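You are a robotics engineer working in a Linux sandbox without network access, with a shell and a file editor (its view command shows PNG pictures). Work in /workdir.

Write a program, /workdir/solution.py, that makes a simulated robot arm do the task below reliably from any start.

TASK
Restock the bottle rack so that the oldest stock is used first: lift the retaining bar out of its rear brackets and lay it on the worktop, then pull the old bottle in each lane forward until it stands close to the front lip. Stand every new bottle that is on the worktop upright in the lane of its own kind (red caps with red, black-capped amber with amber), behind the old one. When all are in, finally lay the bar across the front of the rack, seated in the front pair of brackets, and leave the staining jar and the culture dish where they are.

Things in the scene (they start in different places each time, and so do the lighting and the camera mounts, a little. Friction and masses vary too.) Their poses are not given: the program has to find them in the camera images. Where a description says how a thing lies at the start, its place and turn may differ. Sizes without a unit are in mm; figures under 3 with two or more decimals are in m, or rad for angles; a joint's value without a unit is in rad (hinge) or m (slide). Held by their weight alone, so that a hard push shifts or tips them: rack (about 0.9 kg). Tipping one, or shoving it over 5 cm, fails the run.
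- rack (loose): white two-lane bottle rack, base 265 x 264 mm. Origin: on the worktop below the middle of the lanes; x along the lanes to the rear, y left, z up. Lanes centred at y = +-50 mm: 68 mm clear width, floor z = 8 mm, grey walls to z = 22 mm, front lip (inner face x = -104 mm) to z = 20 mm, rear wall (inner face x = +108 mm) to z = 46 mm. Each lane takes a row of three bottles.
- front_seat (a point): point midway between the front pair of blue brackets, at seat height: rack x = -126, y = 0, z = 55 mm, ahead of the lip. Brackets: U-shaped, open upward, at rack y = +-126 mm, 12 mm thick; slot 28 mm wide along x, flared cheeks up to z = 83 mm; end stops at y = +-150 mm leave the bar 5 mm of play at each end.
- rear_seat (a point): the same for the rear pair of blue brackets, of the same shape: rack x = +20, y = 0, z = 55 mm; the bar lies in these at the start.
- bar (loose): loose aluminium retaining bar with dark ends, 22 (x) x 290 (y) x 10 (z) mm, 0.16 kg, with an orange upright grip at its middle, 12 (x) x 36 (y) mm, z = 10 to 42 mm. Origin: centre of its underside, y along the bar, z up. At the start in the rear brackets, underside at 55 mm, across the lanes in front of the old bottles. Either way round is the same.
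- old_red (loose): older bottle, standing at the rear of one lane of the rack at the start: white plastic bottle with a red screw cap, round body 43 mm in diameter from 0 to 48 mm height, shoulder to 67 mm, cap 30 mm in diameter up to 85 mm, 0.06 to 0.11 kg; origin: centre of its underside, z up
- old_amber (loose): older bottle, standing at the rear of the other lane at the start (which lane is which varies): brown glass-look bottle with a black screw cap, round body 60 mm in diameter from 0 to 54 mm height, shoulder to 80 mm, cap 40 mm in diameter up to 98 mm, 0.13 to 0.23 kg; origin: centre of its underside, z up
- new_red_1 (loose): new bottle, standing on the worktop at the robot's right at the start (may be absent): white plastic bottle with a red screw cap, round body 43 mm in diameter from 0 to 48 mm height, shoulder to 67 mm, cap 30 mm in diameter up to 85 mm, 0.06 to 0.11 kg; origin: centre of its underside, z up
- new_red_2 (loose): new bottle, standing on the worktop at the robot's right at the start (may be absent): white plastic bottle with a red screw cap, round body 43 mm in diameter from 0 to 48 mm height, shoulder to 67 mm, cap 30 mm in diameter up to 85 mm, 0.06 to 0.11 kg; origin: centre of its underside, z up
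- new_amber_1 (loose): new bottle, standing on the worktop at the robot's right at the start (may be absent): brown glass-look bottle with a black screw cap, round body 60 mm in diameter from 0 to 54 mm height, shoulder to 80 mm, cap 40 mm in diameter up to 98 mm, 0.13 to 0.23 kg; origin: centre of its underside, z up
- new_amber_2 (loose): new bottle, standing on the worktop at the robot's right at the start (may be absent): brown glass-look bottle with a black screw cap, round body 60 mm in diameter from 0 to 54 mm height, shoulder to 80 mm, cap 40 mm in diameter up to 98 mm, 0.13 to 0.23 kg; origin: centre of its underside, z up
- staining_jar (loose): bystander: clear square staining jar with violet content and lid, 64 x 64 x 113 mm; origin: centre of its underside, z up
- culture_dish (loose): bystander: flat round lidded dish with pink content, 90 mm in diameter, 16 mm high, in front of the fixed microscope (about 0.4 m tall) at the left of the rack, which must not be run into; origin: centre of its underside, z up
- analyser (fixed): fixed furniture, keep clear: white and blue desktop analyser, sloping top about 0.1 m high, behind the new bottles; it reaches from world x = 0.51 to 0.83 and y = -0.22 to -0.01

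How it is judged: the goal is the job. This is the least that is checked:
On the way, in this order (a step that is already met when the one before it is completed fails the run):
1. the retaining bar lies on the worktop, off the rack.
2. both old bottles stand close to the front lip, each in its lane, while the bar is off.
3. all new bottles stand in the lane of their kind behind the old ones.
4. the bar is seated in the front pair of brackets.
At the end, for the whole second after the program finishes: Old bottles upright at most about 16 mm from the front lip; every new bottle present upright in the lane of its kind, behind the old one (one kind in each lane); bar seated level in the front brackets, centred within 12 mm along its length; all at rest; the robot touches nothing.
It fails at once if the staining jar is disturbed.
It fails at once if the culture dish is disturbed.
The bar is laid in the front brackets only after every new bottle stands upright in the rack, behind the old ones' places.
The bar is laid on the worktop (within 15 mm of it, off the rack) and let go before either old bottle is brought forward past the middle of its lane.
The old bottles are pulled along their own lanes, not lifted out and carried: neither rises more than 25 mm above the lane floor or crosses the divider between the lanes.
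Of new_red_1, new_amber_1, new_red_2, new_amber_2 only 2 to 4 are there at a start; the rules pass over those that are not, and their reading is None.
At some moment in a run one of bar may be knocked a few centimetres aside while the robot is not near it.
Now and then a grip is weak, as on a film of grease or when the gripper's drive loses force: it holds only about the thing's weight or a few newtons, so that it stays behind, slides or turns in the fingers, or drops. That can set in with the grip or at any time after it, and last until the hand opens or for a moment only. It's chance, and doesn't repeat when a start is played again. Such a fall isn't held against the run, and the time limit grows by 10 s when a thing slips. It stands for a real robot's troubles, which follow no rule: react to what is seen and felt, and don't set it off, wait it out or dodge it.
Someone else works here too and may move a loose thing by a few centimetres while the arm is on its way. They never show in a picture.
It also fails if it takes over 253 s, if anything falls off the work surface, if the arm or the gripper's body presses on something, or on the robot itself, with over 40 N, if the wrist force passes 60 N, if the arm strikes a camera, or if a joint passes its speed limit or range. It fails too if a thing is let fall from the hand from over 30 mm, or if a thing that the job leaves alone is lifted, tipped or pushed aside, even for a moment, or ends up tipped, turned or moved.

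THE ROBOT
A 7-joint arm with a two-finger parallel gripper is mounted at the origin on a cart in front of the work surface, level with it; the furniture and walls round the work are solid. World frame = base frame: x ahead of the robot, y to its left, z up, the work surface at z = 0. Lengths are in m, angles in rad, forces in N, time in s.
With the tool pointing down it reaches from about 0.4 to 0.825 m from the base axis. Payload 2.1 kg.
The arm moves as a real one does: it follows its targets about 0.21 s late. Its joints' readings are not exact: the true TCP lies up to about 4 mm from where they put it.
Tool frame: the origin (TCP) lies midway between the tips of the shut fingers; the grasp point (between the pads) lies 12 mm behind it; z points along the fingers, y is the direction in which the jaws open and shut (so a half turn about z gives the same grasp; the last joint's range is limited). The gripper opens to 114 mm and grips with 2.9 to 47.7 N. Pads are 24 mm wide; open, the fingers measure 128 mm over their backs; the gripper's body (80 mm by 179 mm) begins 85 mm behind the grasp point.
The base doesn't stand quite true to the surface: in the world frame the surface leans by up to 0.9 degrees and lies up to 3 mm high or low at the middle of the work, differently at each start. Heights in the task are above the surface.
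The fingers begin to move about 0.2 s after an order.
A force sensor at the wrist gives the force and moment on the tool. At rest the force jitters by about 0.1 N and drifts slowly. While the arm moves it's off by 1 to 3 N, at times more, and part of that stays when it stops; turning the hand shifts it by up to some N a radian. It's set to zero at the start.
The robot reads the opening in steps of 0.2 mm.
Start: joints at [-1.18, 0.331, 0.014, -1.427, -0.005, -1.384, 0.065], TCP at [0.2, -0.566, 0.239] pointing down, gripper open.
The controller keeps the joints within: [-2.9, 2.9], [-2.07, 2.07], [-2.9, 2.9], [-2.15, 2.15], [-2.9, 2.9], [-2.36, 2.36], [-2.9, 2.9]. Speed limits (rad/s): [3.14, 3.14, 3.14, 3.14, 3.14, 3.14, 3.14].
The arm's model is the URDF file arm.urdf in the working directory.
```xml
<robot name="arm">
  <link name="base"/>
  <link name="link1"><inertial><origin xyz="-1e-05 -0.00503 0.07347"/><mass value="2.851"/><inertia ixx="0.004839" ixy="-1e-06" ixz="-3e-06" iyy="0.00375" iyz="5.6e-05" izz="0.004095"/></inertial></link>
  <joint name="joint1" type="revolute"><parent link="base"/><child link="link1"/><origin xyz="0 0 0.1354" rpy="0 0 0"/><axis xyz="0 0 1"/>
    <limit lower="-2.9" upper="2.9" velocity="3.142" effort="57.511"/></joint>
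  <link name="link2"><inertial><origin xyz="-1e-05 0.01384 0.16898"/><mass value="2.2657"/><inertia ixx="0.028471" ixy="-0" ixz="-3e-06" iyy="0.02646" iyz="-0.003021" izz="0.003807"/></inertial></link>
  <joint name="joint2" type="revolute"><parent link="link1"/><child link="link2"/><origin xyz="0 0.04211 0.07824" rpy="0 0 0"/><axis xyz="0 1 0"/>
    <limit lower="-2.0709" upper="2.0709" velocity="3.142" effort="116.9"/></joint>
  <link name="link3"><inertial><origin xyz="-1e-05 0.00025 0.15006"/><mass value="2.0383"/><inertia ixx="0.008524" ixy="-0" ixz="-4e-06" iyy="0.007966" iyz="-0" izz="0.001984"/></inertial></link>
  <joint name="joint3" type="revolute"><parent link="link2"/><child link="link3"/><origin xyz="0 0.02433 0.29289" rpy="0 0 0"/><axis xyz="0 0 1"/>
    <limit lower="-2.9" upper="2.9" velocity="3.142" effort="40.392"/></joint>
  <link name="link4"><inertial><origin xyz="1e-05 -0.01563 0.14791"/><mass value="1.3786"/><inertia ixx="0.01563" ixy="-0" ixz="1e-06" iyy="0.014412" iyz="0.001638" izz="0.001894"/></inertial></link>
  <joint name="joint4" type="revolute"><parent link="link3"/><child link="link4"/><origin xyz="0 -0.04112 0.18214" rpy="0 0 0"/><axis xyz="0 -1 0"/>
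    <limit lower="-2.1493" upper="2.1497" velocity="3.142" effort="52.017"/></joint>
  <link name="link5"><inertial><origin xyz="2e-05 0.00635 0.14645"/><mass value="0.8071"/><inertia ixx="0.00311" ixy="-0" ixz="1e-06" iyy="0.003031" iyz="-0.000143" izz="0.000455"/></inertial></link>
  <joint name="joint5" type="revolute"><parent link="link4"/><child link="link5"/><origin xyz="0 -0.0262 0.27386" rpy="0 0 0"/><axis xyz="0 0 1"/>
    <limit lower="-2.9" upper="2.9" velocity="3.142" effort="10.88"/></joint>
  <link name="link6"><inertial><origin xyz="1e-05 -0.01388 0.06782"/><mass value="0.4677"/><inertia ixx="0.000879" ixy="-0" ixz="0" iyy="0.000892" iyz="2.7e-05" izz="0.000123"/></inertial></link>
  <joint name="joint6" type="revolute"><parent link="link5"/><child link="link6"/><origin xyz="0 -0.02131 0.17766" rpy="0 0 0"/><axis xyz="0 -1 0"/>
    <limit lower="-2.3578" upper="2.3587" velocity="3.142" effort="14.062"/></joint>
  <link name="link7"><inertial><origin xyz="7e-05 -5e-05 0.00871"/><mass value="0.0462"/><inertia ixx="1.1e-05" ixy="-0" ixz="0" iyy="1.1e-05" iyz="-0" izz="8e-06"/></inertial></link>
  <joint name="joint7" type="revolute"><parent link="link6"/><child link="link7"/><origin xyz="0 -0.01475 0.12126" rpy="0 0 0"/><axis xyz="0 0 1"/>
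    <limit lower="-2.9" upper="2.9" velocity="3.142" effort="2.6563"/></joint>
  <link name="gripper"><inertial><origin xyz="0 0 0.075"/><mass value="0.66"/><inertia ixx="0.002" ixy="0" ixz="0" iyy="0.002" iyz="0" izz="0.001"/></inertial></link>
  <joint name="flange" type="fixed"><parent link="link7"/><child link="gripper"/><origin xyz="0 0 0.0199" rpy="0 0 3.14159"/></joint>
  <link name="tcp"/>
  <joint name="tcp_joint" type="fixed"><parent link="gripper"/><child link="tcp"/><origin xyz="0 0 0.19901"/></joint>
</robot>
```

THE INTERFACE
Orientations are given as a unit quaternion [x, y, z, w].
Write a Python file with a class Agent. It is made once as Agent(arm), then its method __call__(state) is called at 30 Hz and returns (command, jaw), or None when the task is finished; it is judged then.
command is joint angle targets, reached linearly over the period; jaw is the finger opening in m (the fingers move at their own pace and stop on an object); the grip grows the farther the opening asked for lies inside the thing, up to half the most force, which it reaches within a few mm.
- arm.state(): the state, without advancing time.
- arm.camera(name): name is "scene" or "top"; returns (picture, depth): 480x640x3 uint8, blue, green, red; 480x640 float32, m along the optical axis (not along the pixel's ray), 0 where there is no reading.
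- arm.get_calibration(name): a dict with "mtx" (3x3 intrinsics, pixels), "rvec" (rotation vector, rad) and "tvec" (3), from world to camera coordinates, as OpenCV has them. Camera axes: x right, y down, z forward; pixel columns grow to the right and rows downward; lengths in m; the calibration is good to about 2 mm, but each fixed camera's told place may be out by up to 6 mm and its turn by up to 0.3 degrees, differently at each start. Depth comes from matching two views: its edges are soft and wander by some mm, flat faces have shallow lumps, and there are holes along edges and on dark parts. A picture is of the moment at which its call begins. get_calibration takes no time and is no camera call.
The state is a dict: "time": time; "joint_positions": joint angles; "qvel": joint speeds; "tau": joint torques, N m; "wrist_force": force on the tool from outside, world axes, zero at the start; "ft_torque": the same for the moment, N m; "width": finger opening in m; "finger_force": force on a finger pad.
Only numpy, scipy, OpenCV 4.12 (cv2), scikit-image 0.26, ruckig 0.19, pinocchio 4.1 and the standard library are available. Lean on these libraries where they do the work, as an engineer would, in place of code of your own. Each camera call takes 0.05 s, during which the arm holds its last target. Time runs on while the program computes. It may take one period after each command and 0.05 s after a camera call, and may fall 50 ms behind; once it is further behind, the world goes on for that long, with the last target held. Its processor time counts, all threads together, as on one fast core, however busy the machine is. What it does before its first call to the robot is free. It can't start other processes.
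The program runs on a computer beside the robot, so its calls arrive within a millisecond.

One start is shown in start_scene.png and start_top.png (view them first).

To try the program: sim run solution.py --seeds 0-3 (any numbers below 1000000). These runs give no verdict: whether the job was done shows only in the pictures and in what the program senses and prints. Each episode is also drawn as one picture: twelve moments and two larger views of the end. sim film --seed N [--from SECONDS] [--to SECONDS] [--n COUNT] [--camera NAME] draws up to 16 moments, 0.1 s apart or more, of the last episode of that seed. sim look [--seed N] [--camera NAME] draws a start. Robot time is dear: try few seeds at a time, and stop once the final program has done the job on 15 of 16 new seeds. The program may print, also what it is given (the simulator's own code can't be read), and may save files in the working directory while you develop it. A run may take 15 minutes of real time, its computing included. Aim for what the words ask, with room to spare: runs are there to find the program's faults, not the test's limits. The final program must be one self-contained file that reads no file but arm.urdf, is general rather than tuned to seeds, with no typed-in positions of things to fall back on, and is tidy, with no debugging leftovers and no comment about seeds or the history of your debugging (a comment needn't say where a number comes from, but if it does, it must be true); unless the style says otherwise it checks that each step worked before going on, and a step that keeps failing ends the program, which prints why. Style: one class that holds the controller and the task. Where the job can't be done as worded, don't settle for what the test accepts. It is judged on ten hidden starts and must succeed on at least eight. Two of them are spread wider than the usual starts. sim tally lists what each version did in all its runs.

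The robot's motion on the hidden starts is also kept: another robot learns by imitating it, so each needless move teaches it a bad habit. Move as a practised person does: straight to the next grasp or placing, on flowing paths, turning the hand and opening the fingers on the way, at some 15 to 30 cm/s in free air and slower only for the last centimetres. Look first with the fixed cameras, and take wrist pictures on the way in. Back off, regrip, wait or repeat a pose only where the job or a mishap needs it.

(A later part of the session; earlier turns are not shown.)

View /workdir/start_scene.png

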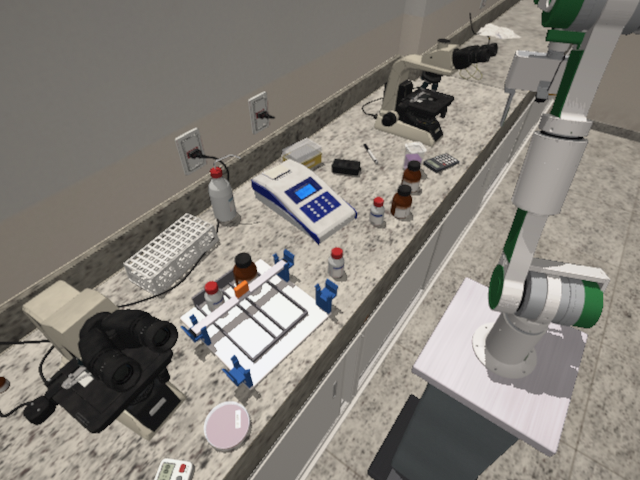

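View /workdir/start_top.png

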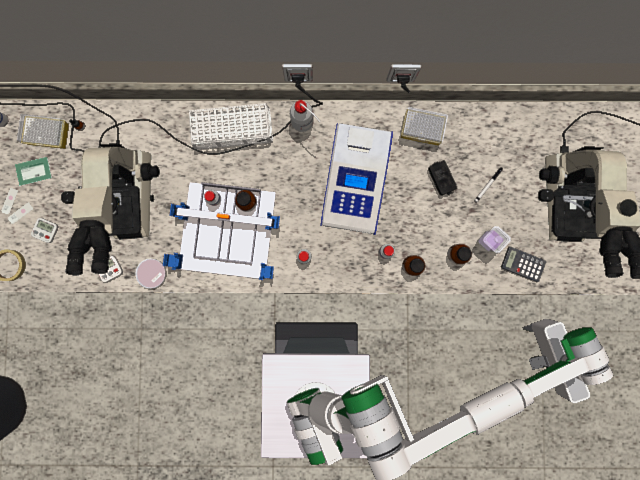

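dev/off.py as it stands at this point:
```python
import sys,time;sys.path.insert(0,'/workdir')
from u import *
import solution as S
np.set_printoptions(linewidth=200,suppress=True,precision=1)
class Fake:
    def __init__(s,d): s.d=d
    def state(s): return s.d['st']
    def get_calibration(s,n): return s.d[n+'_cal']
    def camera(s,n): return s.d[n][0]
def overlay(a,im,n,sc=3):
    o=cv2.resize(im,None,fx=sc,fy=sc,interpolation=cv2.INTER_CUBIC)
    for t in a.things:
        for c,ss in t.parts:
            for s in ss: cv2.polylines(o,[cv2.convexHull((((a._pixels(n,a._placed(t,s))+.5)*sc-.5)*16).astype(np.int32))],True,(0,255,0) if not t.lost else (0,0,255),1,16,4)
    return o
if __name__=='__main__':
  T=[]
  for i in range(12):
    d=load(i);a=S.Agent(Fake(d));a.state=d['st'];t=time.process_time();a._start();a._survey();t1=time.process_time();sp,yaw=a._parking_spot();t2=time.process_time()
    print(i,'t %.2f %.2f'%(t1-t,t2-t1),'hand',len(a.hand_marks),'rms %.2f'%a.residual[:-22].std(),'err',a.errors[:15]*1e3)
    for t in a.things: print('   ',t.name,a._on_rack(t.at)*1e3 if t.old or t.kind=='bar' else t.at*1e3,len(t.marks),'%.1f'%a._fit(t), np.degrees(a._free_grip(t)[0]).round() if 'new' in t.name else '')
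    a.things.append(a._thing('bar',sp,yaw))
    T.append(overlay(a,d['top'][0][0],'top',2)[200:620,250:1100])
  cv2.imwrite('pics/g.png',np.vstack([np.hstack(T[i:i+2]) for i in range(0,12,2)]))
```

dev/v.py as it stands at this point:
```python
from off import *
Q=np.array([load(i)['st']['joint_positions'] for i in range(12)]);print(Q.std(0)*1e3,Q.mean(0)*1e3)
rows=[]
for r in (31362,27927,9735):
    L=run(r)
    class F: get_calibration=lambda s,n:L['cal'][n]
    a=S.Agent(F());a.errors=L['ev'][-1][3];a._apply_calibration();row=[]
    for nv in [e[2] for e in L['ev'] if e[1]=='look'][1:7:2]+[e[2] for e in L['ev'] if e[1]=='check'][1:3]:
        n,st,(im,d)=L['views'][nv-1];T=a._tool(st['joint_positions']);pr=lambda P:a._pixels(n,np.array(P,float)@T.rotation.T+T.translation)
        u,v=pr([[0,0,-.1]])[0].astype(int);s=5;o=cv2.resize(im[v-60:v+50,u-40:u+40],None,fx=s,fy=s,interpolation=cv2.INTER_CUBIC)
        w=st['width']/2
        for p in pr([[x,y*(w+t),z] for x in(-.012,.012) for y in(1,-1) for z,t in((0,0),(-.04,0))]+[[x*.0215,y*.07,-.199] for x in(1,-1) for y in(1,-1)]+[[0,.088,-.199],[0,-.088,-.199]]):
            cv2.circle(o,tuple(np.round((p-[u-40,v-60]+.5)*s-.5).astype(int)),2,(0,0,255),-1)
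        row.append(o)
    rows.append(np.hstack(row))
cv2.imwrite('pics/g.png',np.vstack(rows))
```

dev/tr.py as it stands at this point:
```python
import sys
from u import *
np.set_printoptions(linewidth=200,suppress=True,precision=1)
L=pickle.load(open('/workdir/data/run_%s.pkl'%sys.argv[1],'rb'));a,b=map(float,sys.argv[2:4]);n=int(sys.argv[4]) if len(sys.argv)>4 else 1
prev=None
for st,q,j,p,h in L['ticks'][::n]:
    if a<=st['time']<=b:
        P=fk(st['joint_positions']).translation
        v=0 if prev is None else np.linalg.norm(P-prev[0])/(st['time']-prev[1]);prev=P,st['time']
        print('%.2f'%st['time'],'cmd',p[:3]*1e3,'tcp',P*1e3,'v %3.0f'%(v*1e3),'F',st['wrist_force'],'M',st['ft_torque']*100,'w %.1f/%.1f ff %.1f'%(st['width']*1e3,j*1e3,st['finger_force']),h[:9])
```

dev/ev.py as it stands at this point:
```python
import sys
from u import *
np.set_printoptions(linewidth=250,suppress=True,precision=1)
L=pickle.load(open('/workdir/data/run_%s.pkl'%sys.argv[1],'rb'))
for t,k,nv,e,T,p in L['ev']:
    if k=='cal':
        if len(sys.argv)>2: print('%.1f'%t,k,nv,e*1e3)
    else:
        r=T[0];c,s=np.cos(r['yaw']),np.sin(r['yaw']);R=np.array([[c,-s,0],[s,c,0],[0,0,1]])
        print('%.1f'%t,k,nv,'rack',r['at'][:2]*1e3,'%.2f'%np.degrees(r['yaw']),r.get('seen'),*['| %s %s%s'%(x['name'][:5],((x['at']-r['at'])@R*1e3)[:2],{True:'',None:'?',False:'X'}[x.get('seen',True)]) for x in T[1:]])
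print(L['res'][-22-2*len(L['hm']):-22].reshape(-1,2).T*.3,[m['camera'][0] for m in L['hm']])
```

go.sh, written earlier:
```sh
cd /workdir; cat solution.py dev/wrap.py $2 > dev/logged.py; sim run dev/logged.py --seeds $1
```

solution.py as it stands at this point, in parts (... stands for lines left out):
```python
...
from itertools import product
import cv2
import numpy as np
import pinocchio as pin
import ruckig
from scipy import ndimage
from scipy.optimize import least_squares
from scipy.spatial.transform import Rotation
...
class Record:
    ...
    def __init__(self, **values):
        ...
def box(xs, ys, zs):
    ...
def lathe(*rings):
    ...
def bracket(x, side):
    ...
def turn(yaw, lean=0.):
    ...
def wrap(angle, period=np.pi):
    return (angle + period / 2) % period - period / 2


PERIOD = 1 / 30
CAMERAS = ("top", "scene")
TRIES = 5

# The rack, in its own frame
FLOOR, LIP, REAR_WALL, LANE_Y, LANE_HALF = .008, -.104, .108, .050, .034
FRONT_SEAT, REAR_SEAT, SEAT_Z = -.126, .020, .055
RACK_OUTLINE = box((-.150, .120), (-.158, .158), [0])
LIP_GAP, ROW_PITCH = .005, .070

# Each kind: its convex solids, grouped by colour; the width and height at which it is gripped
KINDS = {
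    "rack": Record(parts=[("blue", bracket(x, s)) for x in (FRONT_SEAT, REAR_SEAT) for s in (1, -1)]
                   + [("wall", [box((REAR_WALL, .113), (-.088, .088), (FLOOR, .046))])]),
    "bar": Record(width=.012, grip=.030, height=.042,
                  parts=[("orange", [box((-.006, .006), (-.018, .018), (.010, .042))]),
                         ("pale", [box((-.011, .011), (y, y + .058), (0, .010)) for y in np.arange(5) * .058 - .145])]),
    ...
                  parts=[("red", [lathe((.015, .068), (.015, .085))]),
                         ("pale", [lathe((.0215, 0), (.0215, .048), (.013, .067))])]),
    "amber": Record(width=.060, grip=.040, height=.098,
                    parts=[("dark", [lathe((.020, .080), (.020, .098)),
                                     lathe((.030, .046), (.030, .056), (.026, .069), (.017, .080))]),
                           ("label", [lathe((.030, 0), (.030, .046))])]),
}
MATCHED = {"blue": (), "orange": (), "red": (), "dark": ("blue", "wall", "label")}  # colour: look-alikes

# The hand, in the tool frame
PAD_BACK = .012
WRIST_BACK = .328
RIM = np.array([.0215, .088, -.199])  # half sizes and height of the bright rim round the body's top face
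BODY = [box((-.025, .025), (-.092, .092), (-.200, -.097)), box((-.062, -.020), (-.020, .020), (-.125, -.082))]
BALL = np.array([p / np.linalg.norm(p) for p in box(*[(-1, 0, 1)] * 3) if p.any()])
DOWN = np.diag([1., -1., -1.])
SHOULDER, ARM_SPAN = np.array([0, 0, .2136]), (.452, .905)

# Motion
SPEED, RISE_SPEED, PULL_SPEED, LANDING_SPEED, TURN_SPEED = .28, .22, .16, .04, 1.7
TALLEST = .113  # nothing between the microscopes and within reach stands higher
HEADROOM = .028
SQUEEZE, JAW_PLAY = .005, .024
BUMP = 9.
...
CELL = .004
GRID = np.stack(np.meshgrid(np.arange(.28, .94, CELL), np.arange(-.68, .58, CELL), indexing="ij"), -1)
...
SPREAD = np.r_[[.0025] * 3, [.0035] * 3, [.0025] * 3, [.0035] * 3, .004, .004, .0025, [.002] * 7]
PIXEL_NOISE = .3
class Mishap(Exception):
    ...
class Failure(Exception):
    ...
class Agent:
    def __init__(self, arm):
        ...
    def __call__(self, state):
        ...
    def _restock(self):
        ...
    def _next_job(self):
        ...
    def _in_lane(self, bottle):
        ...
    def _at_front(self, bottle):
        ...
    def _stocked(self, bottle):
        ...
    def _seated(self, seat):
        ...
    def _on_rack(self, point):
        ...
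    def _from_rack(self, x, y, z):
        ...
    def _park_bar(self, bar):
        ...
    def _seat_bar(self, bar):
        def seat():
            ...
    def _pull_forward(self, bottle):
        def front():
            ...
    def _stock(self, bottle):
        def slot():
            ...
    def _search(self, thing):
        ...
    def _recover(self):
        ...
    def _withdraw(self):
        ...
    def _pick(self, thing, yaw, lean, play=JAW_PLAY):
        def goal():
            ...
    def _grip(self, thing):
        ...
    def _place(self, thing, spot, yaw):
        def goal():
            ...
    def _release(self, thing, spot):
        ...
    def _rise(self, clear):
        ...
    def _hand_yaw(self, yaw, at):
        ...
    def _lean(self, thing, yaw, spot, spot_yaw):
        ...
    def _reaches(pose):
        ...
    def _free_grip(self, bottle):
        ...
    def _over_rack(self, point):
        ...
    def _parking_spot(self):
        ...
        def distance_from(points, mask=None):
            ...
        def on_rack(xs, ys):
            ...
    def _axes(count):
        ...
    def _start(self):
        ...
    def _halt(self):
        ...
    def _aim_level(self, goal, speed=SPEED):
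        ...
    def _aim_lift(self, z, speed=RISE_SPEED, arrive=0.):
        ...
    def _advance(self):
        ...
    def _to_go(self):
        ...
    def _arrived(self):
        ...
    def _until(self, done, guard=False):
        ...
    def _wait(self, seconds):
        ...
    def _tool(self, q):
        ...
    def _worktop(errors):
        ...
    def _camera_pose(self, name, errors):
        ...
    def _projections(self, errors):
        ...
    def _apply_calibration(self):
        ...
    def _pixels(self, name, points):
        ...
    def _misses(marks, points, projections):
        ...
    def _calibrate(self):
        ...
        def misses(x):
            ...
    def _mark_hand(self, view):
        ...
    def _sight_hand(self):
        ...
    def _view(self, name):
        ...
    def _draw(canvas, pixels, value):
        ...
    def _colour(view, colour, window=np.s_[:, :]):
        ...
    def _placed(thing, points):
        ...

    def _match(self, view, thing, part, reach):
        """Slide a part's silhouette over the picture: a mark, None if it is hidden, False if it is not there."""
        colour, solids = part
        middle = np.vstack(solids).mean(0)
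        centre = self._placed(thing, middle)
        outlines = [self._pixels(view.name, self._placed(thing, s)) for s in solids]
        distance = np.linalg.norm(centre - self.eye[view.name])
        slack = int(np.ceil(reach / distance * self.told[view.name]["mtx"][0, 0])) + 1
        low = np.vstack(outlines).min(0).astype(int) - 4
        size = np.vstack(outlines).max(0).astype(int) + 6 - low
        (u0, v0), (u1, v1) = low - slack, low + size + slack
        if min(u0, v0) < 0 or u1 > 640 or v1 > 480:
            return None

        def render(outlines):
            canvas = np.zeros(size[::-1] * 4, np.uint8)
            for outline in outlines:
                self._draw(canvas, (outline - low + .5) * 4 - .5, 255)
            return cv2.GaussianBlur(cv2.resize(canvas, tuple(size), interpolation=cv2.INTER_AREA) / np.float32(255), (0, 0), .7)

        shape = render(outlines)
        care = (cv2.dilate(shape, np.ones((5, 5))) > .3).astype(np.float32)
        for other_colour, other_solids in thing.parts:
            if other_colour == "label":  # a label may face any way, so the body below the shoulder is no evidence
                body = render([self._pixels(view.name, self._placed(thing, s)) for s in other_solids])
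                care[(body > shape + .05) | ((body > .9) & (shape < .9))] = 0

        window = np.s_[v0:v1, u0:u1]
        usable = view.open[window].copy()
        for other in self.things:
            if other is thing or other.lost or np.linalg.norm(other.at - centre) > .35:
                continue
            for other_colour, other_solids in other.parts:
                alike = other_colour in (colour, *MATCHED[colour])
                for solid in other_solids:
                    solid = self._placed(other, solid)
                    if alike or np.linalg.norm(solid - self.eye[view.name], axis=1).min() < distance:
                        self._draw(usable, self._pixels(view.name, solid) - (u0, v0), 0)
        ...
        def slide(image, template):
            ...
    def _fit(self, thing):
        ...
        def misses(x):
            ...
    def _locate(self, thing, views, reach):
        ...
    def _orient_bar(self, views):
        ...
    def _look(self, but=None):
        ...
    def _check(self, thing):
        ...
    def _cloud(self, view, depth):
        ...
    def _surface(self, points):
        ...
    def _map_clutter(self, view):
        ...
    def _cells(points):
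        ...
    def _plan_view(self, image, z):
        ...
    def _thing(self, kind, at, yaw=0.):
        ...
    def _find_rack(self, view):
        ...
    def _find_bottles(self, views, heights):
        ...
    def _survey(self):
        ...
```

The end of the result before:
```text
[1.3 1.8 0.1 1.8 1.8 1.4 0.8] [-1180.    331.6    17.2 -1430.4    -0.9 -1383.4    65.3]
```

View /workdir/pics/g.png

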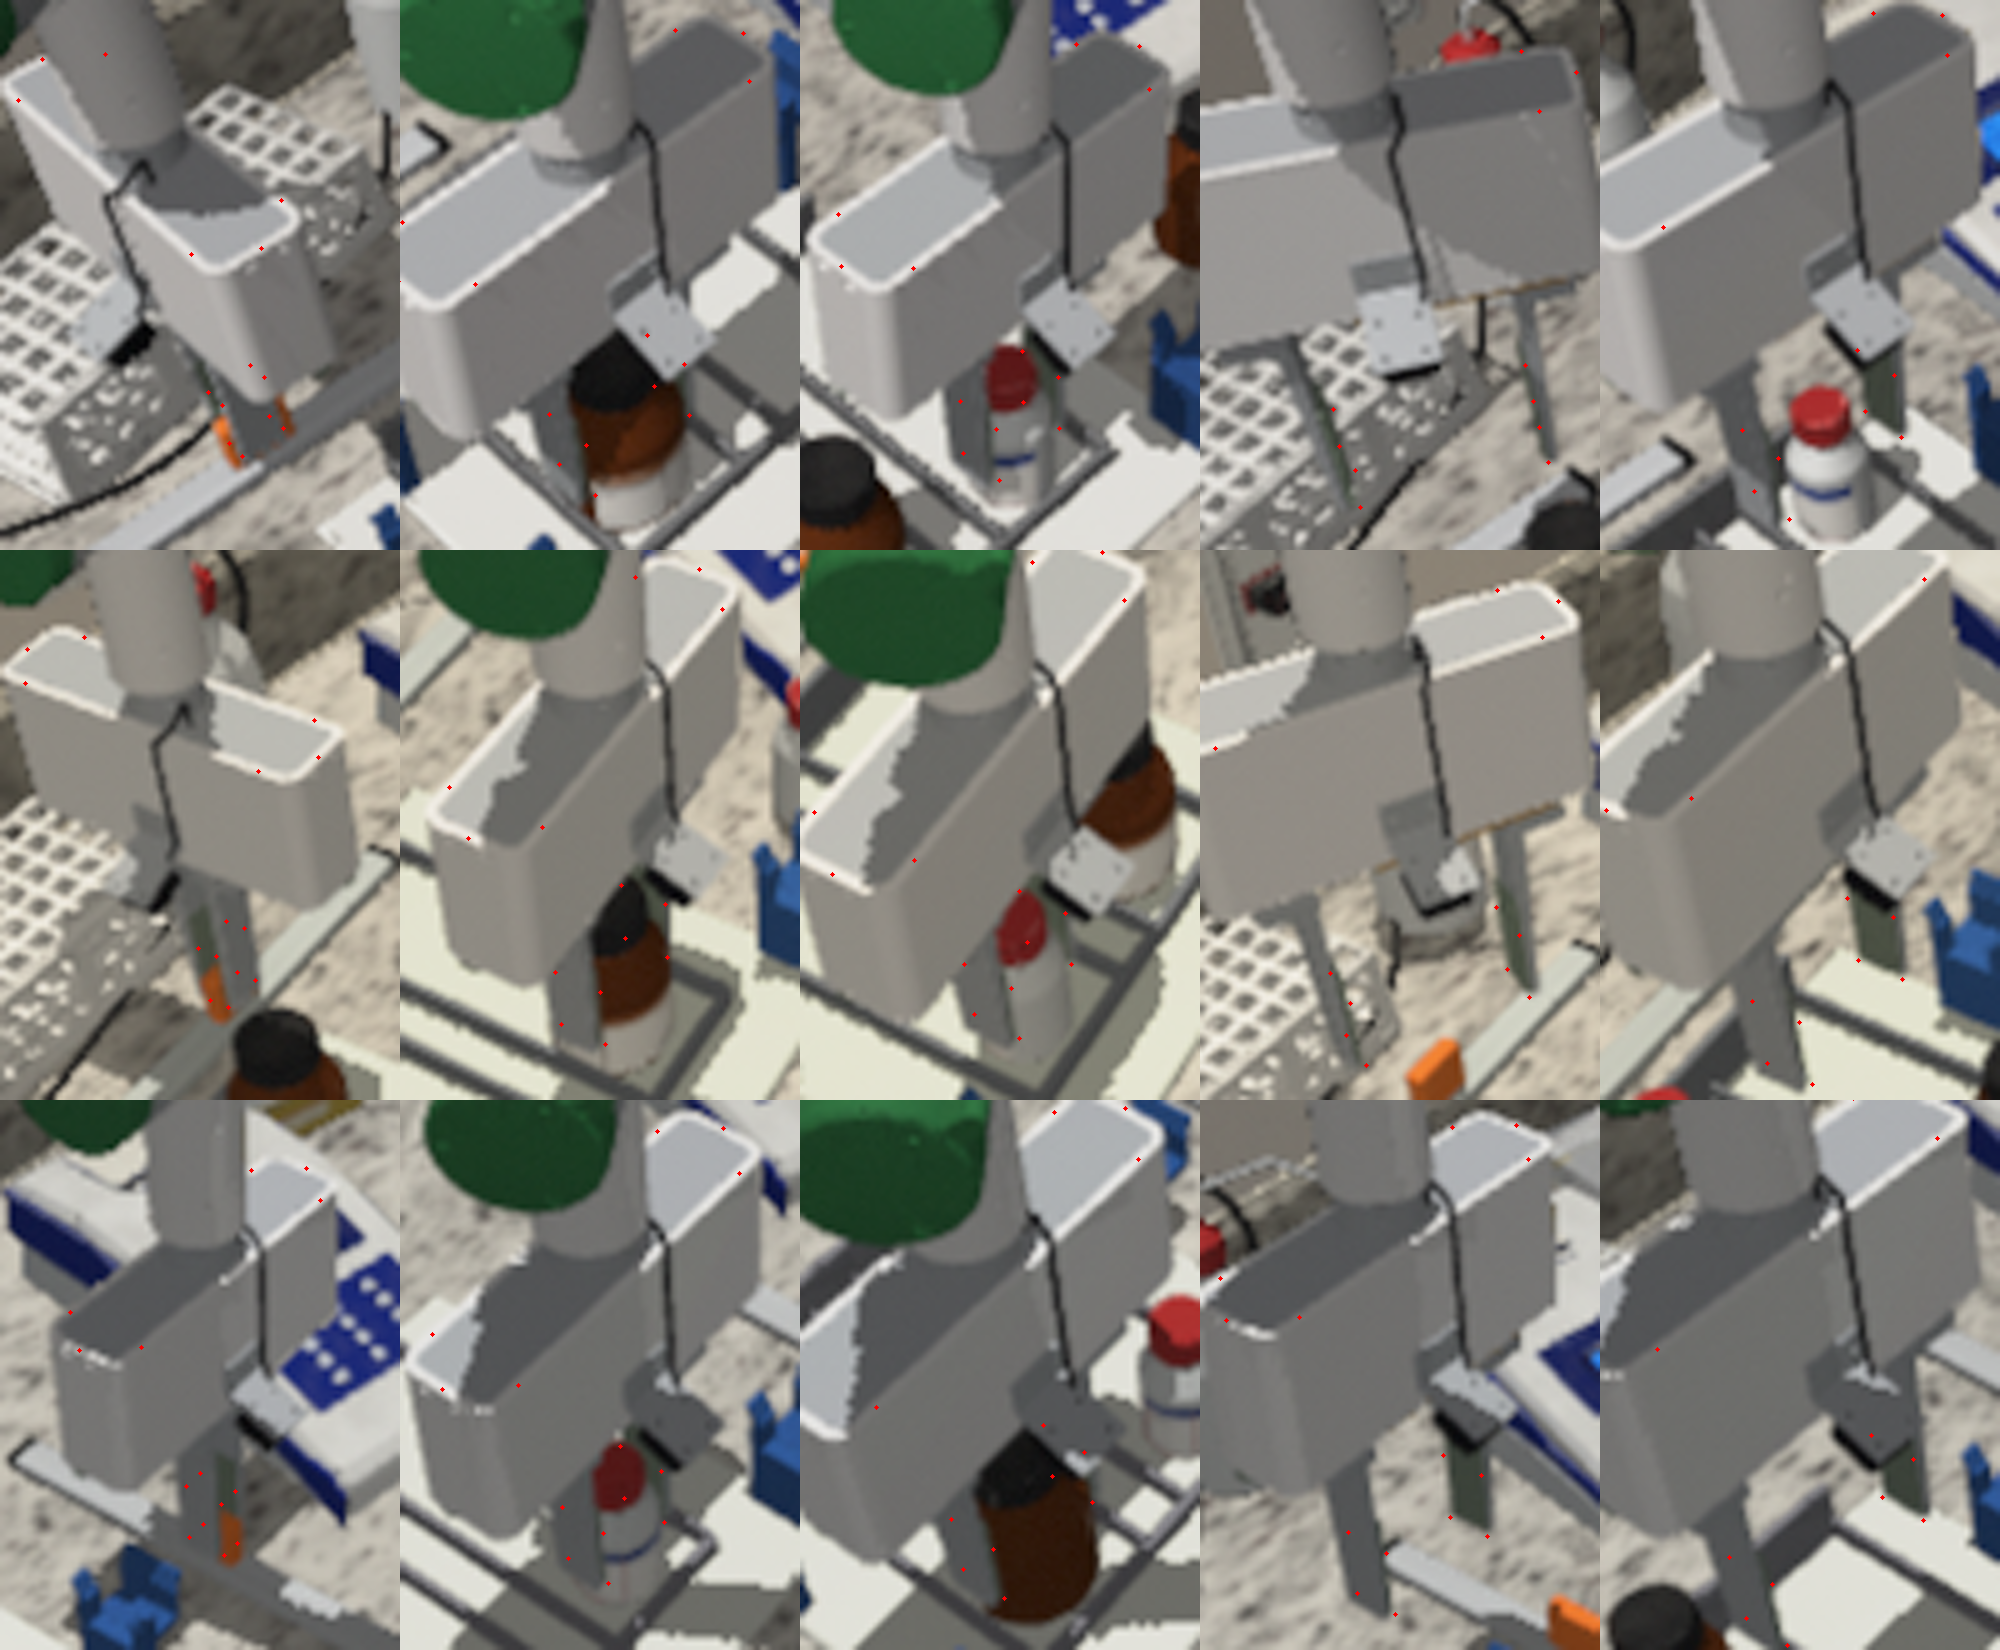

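```bash
cd /workdir; cat > dev/cal.py <<'E'
from off import *
class Rep:
    def __init__(s,L): s.L=L;s.i=0
    def state(s): return s.L['views'][s.i][1]
    def get_calibration(s,n): return s.L['cal'][n]
    def camera(s,n): s.i+=1;assert s.L['views'][s.i-1][0]==n;return s.L['views'][s.i-1][2]
def test(L,upto=99,verbose=False):
    F=Rep(L);a=S.Agent(F);a.state=L['views'][0][1];a._start();a._survey()
    while F.i<min(upto,len(L['views'])): a._mark_hand(a._view(L['views'][F.i][0]))
    a._calibrate();a._calibrate();out=[];T=L['ticks']
    for k in range(1,len(T)-25):
        if T[k-1][4] and not T[k][4] and ('red' in T[k-1][4] or 'bar' in T[k-1][4]):
            tool=a._tool(T[k+8][0]['joint_positions']);g=tool.act(np.array([0,0,-.012]))
            e=[e for e in L['ev'] if e[1]=='look' and e[0]>T[k][0]['time']+1]
            if not e: continue
            e=e[0];a.things=[]
            for x in e[4]:
                t=a._thing(x['kind'],x['at'],x['yaw']);a.things.append(t)
            a.rack,a.bar=a.things[:2]
            t=min(a.things[1:],key=lambda t:np.linalg.norm(t.at[:2]-g[:2]));F.i=e[2]-2;V=[a._view(n) for n in S.CAMERAS];r=[]
            for v in V:
                ok=a._locate(t,[v],.01);r.append((t.at-g)@tool.rotation[:,1]*-1e3 if ok else np.nan)
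            out.append('%s %.1f/%.1f'%(t.kind,*r))
    print('  cost %.1f'%(np.log1p(a.residual**2).sum()),a.errors*1e3,out)
if __name__=='__main__':
  Ls=[run(r) for r in sys.argv[1:]]
  for z in(-.203,-.199,-.196,-.193):
    S.RIM[2]=z;print(z)
    for L in Ls:test(L)
E
python3 dev/cal.py 31362 27927 9735
```

```text
-0.203
  cost 45.1 [ 2.3 -1.1  0.2 -0.8 -2.6 -2.3 -2.  -4.7  1.5  2.   7.8  1.9 15.2  0.7  1.1  1.4 -1.2 -0.8  0.4 -0.2  0.  -0. ] ['bar nan/1.6', 'red 1.9/2.7', 'red 2.2/2.8', 'red 1.8/2.6']
  cost 45.5 [-1.  -3.4  0.2 -3.2  1.9  3.3 -1.5 -3.5  2.1 -0.9  2.3  7.   1.1 17.2  1.7  0.3 -0.9  1.2  0.8 -0.2 -0.6  0. ] ['bar 0.7/nan', 'red 2.7/3.9', 'red 0.3/1.3', 'red 1.2/1.9', 'bar nan/0.6']
  cost 43.7 [-0.2  2.6 -0.9  1.7 -0.6 -1.1  2.3 -1.5 -0.9 -1.3  3.2  1.6  5.6 -7.4  0.1  1.3 -1.2  1.6  1.3  0.4  0.2 -0. ] ['bar 0.1/-2.8', 'red 0.5/1.7', 'red -0.4/0.9']
-0.199
  cost 46.5 [ 2.  -0.8  0.6 -1.2 -3.  -4.8 -2.7 -3.8  1.1  1.7  5.   0.3 15.1  0.2 -1.5  1.2 -2.2 -0.6  1.4 -0.2  0.1  0. ] ['bar nan/1.3', 'red 1.7/2.7', 'red 1.9/2.8', 'red 1.7/2.8']
  cost 43.0 [-0.6 -3.   0.4 -3.5  2.7  1.2 -2.2 -3.4  1.5 -0.6 -0.5  4.8  1.6 16.9 -0.7  0.2 -1.9  1.4  1.7 -0.  -0.5  0. ] ['bar 0.2/nan', 'red 2.7/3.9', 'red 0.3/1.3', 'red 1.2/1.8', 'bar nan/0.9']
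  cost 45.7 [-0.5  2.5 -0.8  1.9 -1.  -3.4  1.6 -1.  -1.7 -1.4  0.4 -0.5  5.7 -8.  -2.6  1.3 -2.4  1.5  2.1  0.5  0.3 -0. ] ['bar 0.2/-2.6', 'red 0.3/1.7', 'red -0.4/0.8']
-0.196
  cost 44.3 [ 1.9 -1.   0.6 -0.7 -3.3 -6.8 -2.8 -3.6  1.   1.6  3.2 -1.6 15.3  0.  -3.8  1.1 -2.8 -0.5  1.7 -0.2  0.1  0. ] ['bar nan/1.0', 'red 1.6/2.8', 'red 1.9/2.8', 'red 1.6/2.8']
  cost 43.8 [-0.7 -2.7  0.5 -3.9  2.7 -0.7 -2.1 -3.4  1.4 -0.5 -2.   3.1  1.8 16.7 -3.1  0.2 -2.3  1.2  2.4 -0.1 -0.4  0. ] ['bar -0.1/nan', 'red 2.8/3.9', 'red 0.4/1.3', 'red 1.2/1.8', 'bar nan/1.2']
  cost 41.8 [-0.4  2.9 -1.1  1.3 -0.8 -5.9  1.5 -0.7 -2.3 -1.7 -1.3 -2.1  5.7 -8.2 -5.   1.6 -3.2  1.3  2.6  0.4  0.4  0. ] ['bar 0.6/-2.6', 'red 0.1/1.5', 'red -0.7/0.6']
-0.193
  cost 46.9 [ 1.9 -1.   0.6 -0.6 -3.4 -9.6 -2.9 -3.6  0.7  1.6  0.9 -3.4 15.3 -0.1 -6.6  1.2 -3.1 -0.5  1.9 -0.3  0.1  0. ] ['bar nan/0.8', 'red 1.4/2.9', 'red 2.0/2.9', 'red 1.6/2.8']
  cost 53.9 [-1.2 -2.9  0.3 -3.5  1.8 -2.  -1.9 -2.1  0.4 -1.4 -3.4  2.   2.6 16.4 -5.4  0.3 -3.5  0.8  3.  -0.  -0.2 -0. ] ['bar -0.3/nan', 'red 2.7/3.8', 'red 0.2/1.4', 'red 1.3/1.9', 'bar nan/1.6']
  cost 62.0 [-0.5  2.8 -0.9  1.5 -1.2 -8.1  1.4 -0.2 -3.1 -2.2 -3.5 -4.   6.5 -8.6 -7.6  1.3 -3.3  1.2  2.6  0.5  0.3 -0. ] ['bar 0.9/-2.2', 'red 0.4/1.9', 'red -0.3/1.0']
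```

```bash
cd /workdir; cat > dev/v.py <<'E'
from cal import *
Ls=[run(r) for r in (31362,27927,9735)]
S.RIM[2]=-.201
for x,y in((.0215,.086),(.0215,.087),(.0215,.088),(.0215,.089),(.0205,.087),(.0225,.087)):
    S.RIM[:2]=x,y;print(x,y)
    for L in Ls:test(L)
E
python3 dev/v.py | cut -c1-12,130-
```

```text
0.0215 0.086
  cost 49.6  nan/0.6', 'red 1.5/2.3', 'red 1.9/2.4', 'red 1.6/2.4']
  cost 51.6  0.2/nan', 'red 3.6/4.6', 'red 1.2/2.0', 'red 2.1/2.5', 'bar nan/0.8']
  cost 45.0  1.6/-1.8', 'red 1.7/2.8', 'red 0.9/1.9']
0.0215 0.087
  cost 35.6  nan/0.9', 'red 1.7/2.5', 'red 2.0/2.7', 'red 1.7/2.6']
  cost 41.2  0.2/nan', 'red 2.9/3.9', 'red 0.5/1.4', 'red 1.4/1.8', 'bar nan/0.8']
  cost 38.3  1.2/-2.2', 'red 1.0/2.1', 'red 0.2/1.3']
0.0215 0.088
  cost 42.0  nan/1.6', 'red 1.9/3.0', 'red 2.3/3.0', 'red 1.8/2.7']
  cost 43.3  0.5/nan', 'red 2.7/3.8', 'red 0.3/1.3', 'red 1.1/1.8', 'bar nan/0.6']
  cost 44.2  0.2/-2.6', 'red 0.4/1.7', 'red -0.3/0.9']
0.0215 0.089
  cost 77.5  nan/1.8', 'red 2.4/3.9', 'red 2.9/3.8', 'red 2.5/3.6']
  cost 90.5  -0.0/nan', 'red 0.9/2.3', 'red -1.7/-0.3', 'red -0.8/0.3', 'bar nan/0.7']
  cost 81.9  0.3/-2.5', 'red 0.9/2.0', 'red -0.0/1.1']
0.0205 0.087
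  cost 39.1  nan/1.5', 'red 1.8/2.6', 'red 2.2/2.7', 'red 1.7/2.6']
  cost 36.6  0.6/nan', 'red 2.7/3.8', 'red 0.3/1.3', 'red 1.2/1.8', 'bar nan/0.5']
  cost 37.7  1.0/-1.9', 'red 1.1/2.2', 'red 0.3/1.4']
0.0225 0.087
  cost 57.6  nan/0.6', 'red 1.4/2.5', 'red 1.9/2.7', 'red 1.7/2.9']
  cost 48.9  0.3/nan', 'red 2.6/3.6', 'red 0.1/1.0', 'red 0.9/1.4', 'bar nan/0.6']
  cost 46.6  0.9/-2.6', 'red 0.7/1.7', 'red -0.2/0.8']
```

```bash
cd /workdir; python3 - <<'E'
s=open('solution.py').read()
s=s.replace("RIM = np.array([.0215, .088, -.199])","RIM = np.array([.021, .087, -.201])")
s=s.replace('''                    if alike or np.linalg.norm(solid - self.eye[view.name], axis=1).min() < distance:
''','''                    if alike or np.linalg.norm(solid.mean(0)[:2] - eye[:2]) < np.linalg.norm(centre[:2] - eye[:2]):
''').replace('''        distance = np.linalg.norm(centre - self.eye[view.name])
''','''        eye = self.eye[view.name]
        distance = np.linalg.norm(centre - eye)
''').replace('''("pale", [box((-.011''','''("metal", [box((-.011''').replace('"blue": ()','"blue": ("metal",)')
open('solution.py','w').write(s)
E
cat > dev/exp1.py <<'E'
_L=Agent
class Agent(_L):
    def _restock(s):
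        s._start();s._survey()
        new=sorted([b for b in s.bottles if not b.old],key=lambda b:-b.at[1])
        for i,b in enumerate(new):
            yaw,play=s._free_grip(b);yield from s._pick(b,yaw,0.,play)
            if i<2:
                s._aim_lift(s.pose[2]-.006,.004)
                while not s._arrived() and s.state['wrist_force'][2]<50:
                    yield
                print('press',s.state['wrist_force'],s.pose[2]-b.grip)
            yield from s._rise(TALLEST+b.grip)
            goal=np.r_[s._from_rack(0.0,[-.05,.05,0,-.05][i],0),s.rack.yaw,0];s._aim_level(goal)
            d=[.1,.25,.42,.52][i]
            yield from s._until(lambda:s._to_go()<d)
            s.held=None;s.jaw=b.width+.003;b.lost=True
            yield from s._wait(.4);s._aim_level(s.pose.copy());yield from s._wait(.6)
            s._aim_lift(.25);s._aim_level(np.r_[.29,0,0,0,0]);yield from s._until(s._arrived);yield from s._wait(.3);s._look()
E
bash dev/go.sh 1 dev/exp1.py
```

```text
seed 1: ran (8.01 s, 0.23 s of it while the program computed)
  peaks (forces smoothed over 0.04 s; joint_speed as a share of its limit): {'wrist_N': 5.16, 'joint_speed': 0.2}
  printed:
    press [0.4 3.1 0.4] -0.005999999999999998
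    Traceback (most recent call last):
      File "/workdir/dev/logged.py", line 902, in __call__
        try: r=super().__call__(st)
               ~~~~~~~~~~~~~~~~^^^^
      File "/workdir/dev/logged.py", line 131, in __call__
        next(self.script)
        ~~~~^^^^^^^^^^^^^
      File "/workdir/dev/logged.py", line 924, in _restock
        yield from s._rise(TALLEST+b.grip)
      File "/workdir/dev/logged.py", line 321, in _rise
        yield from self._until(lambda: self.pose[2] > clear - .012)
      File "/workdir/dev/logged.py", line 471, in _until
        raise Mishap("it slipped from the fingers")
    program.Mishap: it slipped from the fingers
    
    /workdir/data/run_27927.pkl
       bar [20.2 -1.  55. ] True 
       new red bottle [-160.9 -674.6    0. ] True 
       new red bottle [ -78.6 -231.     0. ] 0 
       old red bottle [72.1 48.4  8. ] True 
       new amber bottle [-168.9 -354.6    0. ] True 
       new amber bottle [-146.7 -556.1    0. ] True 
       old amber bottle [ 69.3 -48.2   8. ] True 
seed 1 drawn, picture: /workdir/pics/film_19_1.png
1 run
```

```bash
cd /workdir; python3 dev/tr.py 27927 3.6 8 2; python3 dev/ev.py 27927
```

```text
3.64 cmd [490.2  28.   87.9] tcp [495.5  27.  123.7] v   0 F [ 1.4  2.6 -0.9] M [2.  0.8 3.9] w 67.1/67.0 ff 0.0 
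3.71 cmd [490.2  28.   73.3] tcp [495.2  27.3 112.1] v 174 F [ 0.7  2.9 -0.1] M [ 3.1 -0.1  5.6] w 67.1/67.0 ff 0.0 
3.77 cmd [490.2  28.   59.6] tcp [495.2  27.4  99.3] v 193 F [1.1 3.4 0. ] M [ 1.7 -1.   6. ] w 67.1/67.0 ff 0.0 
3.84 cmd [490.2  28.   48.6] tcp [495.1  27.6  85.7] v 204 F [ 0.5  3.4 -0.3] M [ 2.  -0.2  5.8] w 67.1/67.0 ff 0.0 
3.91 cmd [490.2  28.   41.2] tcp [494.9  27.7  71.9] v 206 F [-0.7  2.9 -0.7] M [ 1.6 -3.2  5.1] w 67.1/67.0 ff 0.0 
3.98 cmd [490.2  28.   37.2] tcp [494.5  27.8  59.1] v 192 F [-0.5  3.2 -1.9] M [ 1.2 -0.1  3.4] w 67.1/67.0 ff 0.0 
4.04 cmd [490.2  28.   36.1] tcp [494.1  27.8  48.3] v 163 F [ 0.7  3.7 -0.5] M [ 0.7 -0.4  5.7] w 67.1/67.0 ff 0.0 
4.11 cmd [490.2  28.   36. ] tcp [493.7  27.8  40. ] v 125 F [ 1.2  3.1 -0.6] M [ 1.5 -2.1  5. ] w 67.1/67.0 ff 0.0 
4.17 cmd [490.2  28.   36. ] tcp [493.2  27.8  34.3] v  86 F [ 0.8  2.8 -0.1] M [2.  1.2 6.5] w 67.1/38.0 ff 0.0 
4.24 cmd [490.2  28.   36. ] tcp [492.8  27.8  30.8] v  52 F [ 0.7  2.8 -0.4] M [ 0.5 -2.2  6.1] w 67.1/38.0 ff 0.0 
4.31 cmd [490.2  28.   36. ] tcp [492.5  27.9  28.8] v  30 F [ 1.   2.8 -0.2] M [ 1.2 -0.2  5.8] w 67.1/38.0 ff 0.0 
4.54 cmd [490.2  28.   36. ] tcp [492.   28.   26.5] v  10 F [ 0.6  2.7 -0.1] M [ 0.9 -0.9  5.3] w 45.7/38.0 ff 0.0 
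4.61 cmd [490.2  28.   35.8] tcp [492.   27.9  26.4] v   2 F [0.5 3.  1.6] M [6.  1.4 5.9] w 41.7/38.0 ff 23.8 new red b
4.67 cmd [490.2  28.   35.6] tcp [492.   27.9  26.4] v   0 F [0.5 2.7 3.4] M [ 1.5 -0.2  4.7] w 41.7/38.0 ff 23.9 new red b
4.74 cmd [490.2  28.   35.3] tcp [492.   27.9  26.4] v   1 F [0.7 3.3 6. ] M [14.   1.4  5.7] w 41.7/38.0 ff 23.9 new red b
4.81 cmd [490.2  28.   35. ] tcp [491.8  27.5  25.1] v  20 F [1.2 3.1 0.5] M [ 3.8 -8.7  7.4] w 42.2/38.0 ff 4.4 new red b
4.88 cmd [490.2  28.   34.8] tcp [490.6  27.4  23.9] v  25 F [1.  2.9 0.5] M [ 4.1 -3.6  5. ] w 42.2/38.0 ff 2.5 new red b
4.94 cmd [490.2  28.   34.5] tcp [490.4  27.2  23.4] v  10 F [0.9 2.8 0.4] M [ 4.9 -3.3  4.4] w 42.2/38.0 ff 2.4 new red b
5.01 cmd [490.2  28.   34.2] tcp [490.2  27.1  23. ] v   6 F [0.5 3.  0.4] M [ 5.5 -1.5  4.6] w 42.2/38.0 ff 2.4 new red b
5.08 cmd [490.2  28.   34. ] tcp [490.2  27.   22.7] v   5 F [0.6 3.  0.3] M [ 6.5 -1.3  6.2] w 42.2/38.0 ff 2.4 new red b
5.14 cmd [490.2  28.   33.7] tcp [490.3  27.   22.4] v   4 F [0.9 3.  0.7] M [ 4.9 -1.6  3.9] w 42.2/38.0 ff 2.4 new red b
5.21 cmd [490.2  28.   33.4] tcp [490.3  26.9  22.2] v   4 F [0.8 3.2 0.6] M [ 6.3 -0.3  5.2] w 42.2/38.0 ff 2.4 new red b
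5.28 cmd [490.2  28.   33.2] tcp [490.3  26.9  21.9] v   4 F [0.9 3.2 0.6] M [ 6.8 -1.2  6.5] w 42.2/38.0 ff 2.4 new red b
5.34 cmd [490.2  28.   32.9] tcp [490.3  26.9  21.7] v   4 F [0.6 3.2 0.5] M [ 6.1 -1.5  5. ] w 42.2/38.0 ff 2.4 new red b
5.41 cmd [490.2  28.   32.6] tcp [490.3  26.9  21.4] v   4 F [0.6 3.  0.4] M [ 5.2 -1.4  5.2] w 42.2/38.0 ff 2.4 new red b
5.47 cmd [490.2  28.   32.4] tcp [490.3  26.9  21.2] v   4 F [0.5 3.1 0.5] M [ 5.7 -0.6  6.1] w 42.2/38.0 ff 2.4 new red b
5.54 cmd [490.2  28.   32.1] tcp [490.4  26.8  20.9] v   4 F [0.9 3.2 0.7] M [ 5.7 -1.7  6.6] w 42.2/38.0 ff 2.4 new red b
5.61 cmd [490.2  28.   31.8] tcp [490.3  26.8  20.6] v   4 F [0.5 3.2 0.5] M [ 5.8 -1.6  5.2] w 42.2/38.0 ff 2.4 new red b
5.67 cmd [490.2  28.   31.6] tcp [490.3  26.8  20.4] v   4 F [0.6 3.2 0.5] M [4.8 0.  5.2] w 42.2/38.0 ff 2.4 new red b
5.74 cmd [490.2  28.   31.3] tcp [490.3  26.8  20.1] v   4 F [0.4 3.2 0.5] M [ 6.4 -1.2  4.1] w 42.2/38.0 ff 2.4 new red b
5.81 cmd [490.2  28.   31. ] tcp [490.3  26.8  19.8] v   4 F [0.4 2.9 0.4] M [ 4.8 -1.1  5.1] w 42.2/38.0 ff 2.4 new red b
5.88 cmd [490.2  28.   30.8] tcp [490.3  26.8  19.6] v   4 F [0.4 2.9 0.4] M [ 5.6 -0.   5.3] w 42.2/38.0 ff 2.4 new red b
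5.94 cmd [490.2  28.   30.5] tcp [490.3  26.8  19.3] v   4 F [0.3 3.1 0.5] M [ 6.  -1.7  3.4] w 42.2/38.0 ff 2.4 new red b
6.01 cmd [490.2  28.   30.2] tcp [490.3  26.8  19. ] v   4 F [0.2 3.1 0.4] M [ 5.5 -0.6  6.1] w 42.2/38.0 ff 2.4 new red b
6.08 cmd [490.2  28.   30. ] tcp [490.3  26.8  18.8] v   4 F [0.5 2.9 0.7] M [ 5.6 -0.7  6. ] w 42.2/38.0 ff 2.4 new red b
6.14 cmd [490.2  28.   30. ] tcp [490.3  26.8  18.5] v   4 F [0.4 3.1 0.4] M [ 6.  -1.1  5.8] w 42.2/38.0 ff 2.4 new red b
6.21 cmd [490.2  28.   31. ] tcp [490.3  26.8  18.3] v   4 F [0.3 3.1 0.5] M [5.6 0.4 5.3] w 42.2/38.0 ff 2.4 new red b
6.28 cmd [490.2  28.   34.6] tcp [490.3  26.8  18.1] v   2 F [0.3 3.1 0.4] M [4.3 0.  5.2] w 42.2/38.0 ff 2.4 new red b
6.34 cmd [490.2  28.   41.7] tcp [490.3  26.8  18.1] v   0 F [0.2 3.2 0.1] M [ 3.1 -1.5  5.1] w 42.2/38.0 ff 2.4 new red b
6.41 cmd [490.2  28.   52.4] tcp [489.2  26.6  18.3] v  17 F [1.  3.4 0.1] M [ 3.4 -6.9  6.4] w 42.2/38.0 ff 2.4 new red b
6.47 cmd [490.2  28.   65.8] tcp [487.   26.3  20.5] v  46 F [ 1.2  2.6 -1.6] M [ 1.5 -0.8  4.6] w 42.2/38.0 ff 2.4 new red b
6.54 cmd [490.2  28.   80.4] tcp [486.4  26.2  26.7] v  93 F [ 0.4  3.6 -1. ] M [1.7 0.3 5.8] w 42.2/38.0 ff 2.4 new red b
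6.61 cmd [490.2  28.   95.1] tcp [487.4  26.3  36.3] v 145 F [ 0.2  3.  -1.5] M [ 3.9 -2.   4.3] w 41.9/38.0 ff 2.4 new red b
6.67 cmd [490.2  28.  109.7] tcp [489.   26.5  47.9] v 175 F [ 0.2  1.9 -0.2] M [-0.3 -5.1  5.8] w 40.8/38.0 ff 1.3 new red b
3.0 check 7 rack [536.9 267.4] 7.76 None | bar [20.1 -0.9] | new r [-161. -675.] | new r [ -78.6 -230.9] | old r [71.9 48.5] | new a [-168.9 -354.5] | new a [-146.9 -556.1] | old a [ 69.1 -48. ]
4.3 look 9 rack [538.9 265.2] 7.69 True | bar [20.2 -1. ] | new r [-160.9 -674.6] | new r [ -78.6 -231. ] | old r [72.1 48.4] | new a [-168.9 -354.6] | new a [-146.7 -556.1] | old a [ 69.3 -48.2]
[[ 0.5 -0.4  0.2 -0.5 -0.3  5.9  0.1]
 [-0.1  0.2 -0.2  0.2 -0.1 -0.7  0.4]] ['t', 't', 's', 't', 's', 't', 's']
```

```bash
cd /workdir; bash dev/go.sh 1 dev/exp1.py; python3 dev/tr.py 27927 4.5 6.5 3
```

```text
seed 1: ran (8.01 s, 0.16 s of it while the program computed)
  peaks (forces smoothed over 0.04 s; joint_speed as a share of its limit): {'wrist_N': 5.63, 'joint_speed': 0.2}
  printed:
    press [0.4 3.1 0.4] -0.005999999999999998
    Traceback (most recent call last):
      File "/workdir/dev/logged.py", line 902, in __call__
        try: r=super().__call__(st)
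               ~~~~~~~~~~~~~~~~^^^^
      File "/workdir/dev/logged.py", line 131, in __call__
        next(self.script)
        ~~~~^^^^^^^^^^^^^
      File "/workdir/dev/logged.py", line 924, in _restock
        yield from s._rise(TALLEST+b.grip)
      File "/workdir/dev/logged.py", line 321, in _rise
        yield from self._until(lambda: self.pose[2] > clear - .012)
      File "/workdir/dev/logged.py", line 471, in _until
        raise Mishap("it slipped from the fingers")
    program.Mishap: it slipped from the fingers
    
    /workdir/data/run_27927.pkl
       bar [20.2 -1.  55. ] True 
       new red bottle [-160.9 -674.6    0. ] True 
       new red bottle [ -78.6 -231.     0. ] 0 
       old red bottle [72.1 48.4  8. ] True 
       new amber bottle [-168.9 -354.6    0. ] True 
       new amber bottle [-146.7 -556.1    0. ] True 
       old amber bottle [ 69.3 -48.2   8. ] True 
seed 1 drawn, picture: /workdir/pics/film_20_1.png
1 run
4.51 cmd [490.2  28.   36. ] tcp [492.   28.   26.6] v   0 F [ 0.6  2.7 -0.1] M [ 0.9 -1.4  4.8] w 50.1/38.0 ff 0.0 
4.61 cmd [490.2  28.   35.8] tcp [491.9  27.8  26.2] v   5 F [0.5 3.1 2.2] M [ 5.9 -0.2  4.7] w 41.7/38.0 ff 23.9 new red b
4.71 cmd [490.2  28.   35.4] tcp [491.9  27.8  26.2] v   0 F [0.5 3.2 5. ] M [15.3  1.9  4.8] w 41.7/38.0 ff 23.9 new red b
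4.81 cmd [490.2  28.   35. ] tcp [491.7  27.4  24.8] v  14 F [1.2 3.1 0.5] M [ 4.6 -8.1  5.3] w 42.2/38.0 ff 4.3 new red b
4.91 cmd [490.2  28.   34.6] tcp [490.4  27.2  23.4] v  19 F [0.7 2.8 0.3] M [ 2.1 -2.   4.6] w 42.2/38.0 ff 2.3 new red b
5.01 cmd [490.2  28.   34.2] tcp [490.2  27.1  22.9] v   6 F [0.5 2.9 0.4] M [ 5.2 -1.3  6.1] w 42.2/38.0 ff 2.2 new red b
5.11 cmd [490.2  28.   33.8] tcp [490.2  27.   22.5] v   4 F [0.8 3.  0.5] M [ 5.7 -0.2  6. ] w 42.2/38.0 ff 2.2 new red b
5.21 cmd [490.2  28.   33.4] tcp [490.3  26.9  22.1] v   4 F [0.8 3.1 0.6] M [ 6.5 -1.2  6.3] w 42.2/38.0 ff 2.2 new red b
5.31 cmd [490.2  28.   33. ] tcp [490.3  26.9  21.8] v   4 F [0.6 3.3 0.5] M [ 6.  -1.8  4. ] w 42.2/38.0 ff 2.2 new red b
5.41 cmd [490.2  28.   32.6] tcp [490.3  26.9  21.4] v   4 F [0.6 3.  0.4] M [ 6.2 -0.7  6.2] w 42.2/38.0 ff 2.2 new red b
5.51 cmd [490.2  28.   32.2] tcp [490.3  26.9  21. ] v   4 F [0.7 3.  0.6] M [ 5.7 -1.4  6.3] w 42.2/38.0 ff 2.2 new red b
5.61 cmd [490.2  28.   31.8] tcp [490.3  26.9  20.6] v   4 F [0.5 3.2 0.5] M [4.7 0.  5.2] w 42.2/38.0 ff 2.2 new red b
5.71 cmd [490.2  28.   31.4] tcp [490.3  26.9  20.2] v   4 F [0.4 3.  0.2] M [ 4.6 -2.1  6.3] w 42.2/38.0 ff 2.2 new red b
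5.81 cmd [490.2  28.   31. ] tcp [490.3  26.9  19.8] v   4 F [0.4 2.9 0.4] M [ 5.5 -0.1  5.2] w 42.2/38.0 ff 2.2 new red b
5.91 cmd [490.2  28.   30.6] tcp [490.3  26.9  19.4] v   4 F [0.3 3.2 0.3] M [ 6.1 -0.2  6.1] w 42.2/38.0 ff 2.2 new red b
6.01 cmd [490.2  28.   30.2] tcp [490.3  26.9  19. ] v   4 F [0.2 3.1 0.4] M [ 5.7 -0.4  5.9] w 42.2/38.0 ff 2.2 new red b
6.11 cmd [490.2  28.   30. ] tcp [490.3  26.9  18.6] v   4 F [0.4 3.2 0.4] M [ 5.  -2.7  5.4] w 42.2/38.0 ff 2.2 new red b
6.21 cmd [490.2  28.   31. ] tcp [490.3  26.9  18.3] v   4 F [0.3 3.1 0.5] M [4.2 0.3 5.1] w 42.2/38.0 ff 2.2 new red b
6.31 cmd [490.2  28.   37.7] tcp [490.3  26.9  18.1] v   1 F [0.3 3.  0.2] M [ 4.8 -2.3  5.6] w 42.2/38.0 ff 2.2 new red b
6.41 cmd [490.2  28.   52.4] tcp [489.1  26.7  18.3] v  12 F [1.  3.4 0.1] M [ 3.2 -6.5  4.8] w 42.2/38.0 ff 2.2 new red b
```

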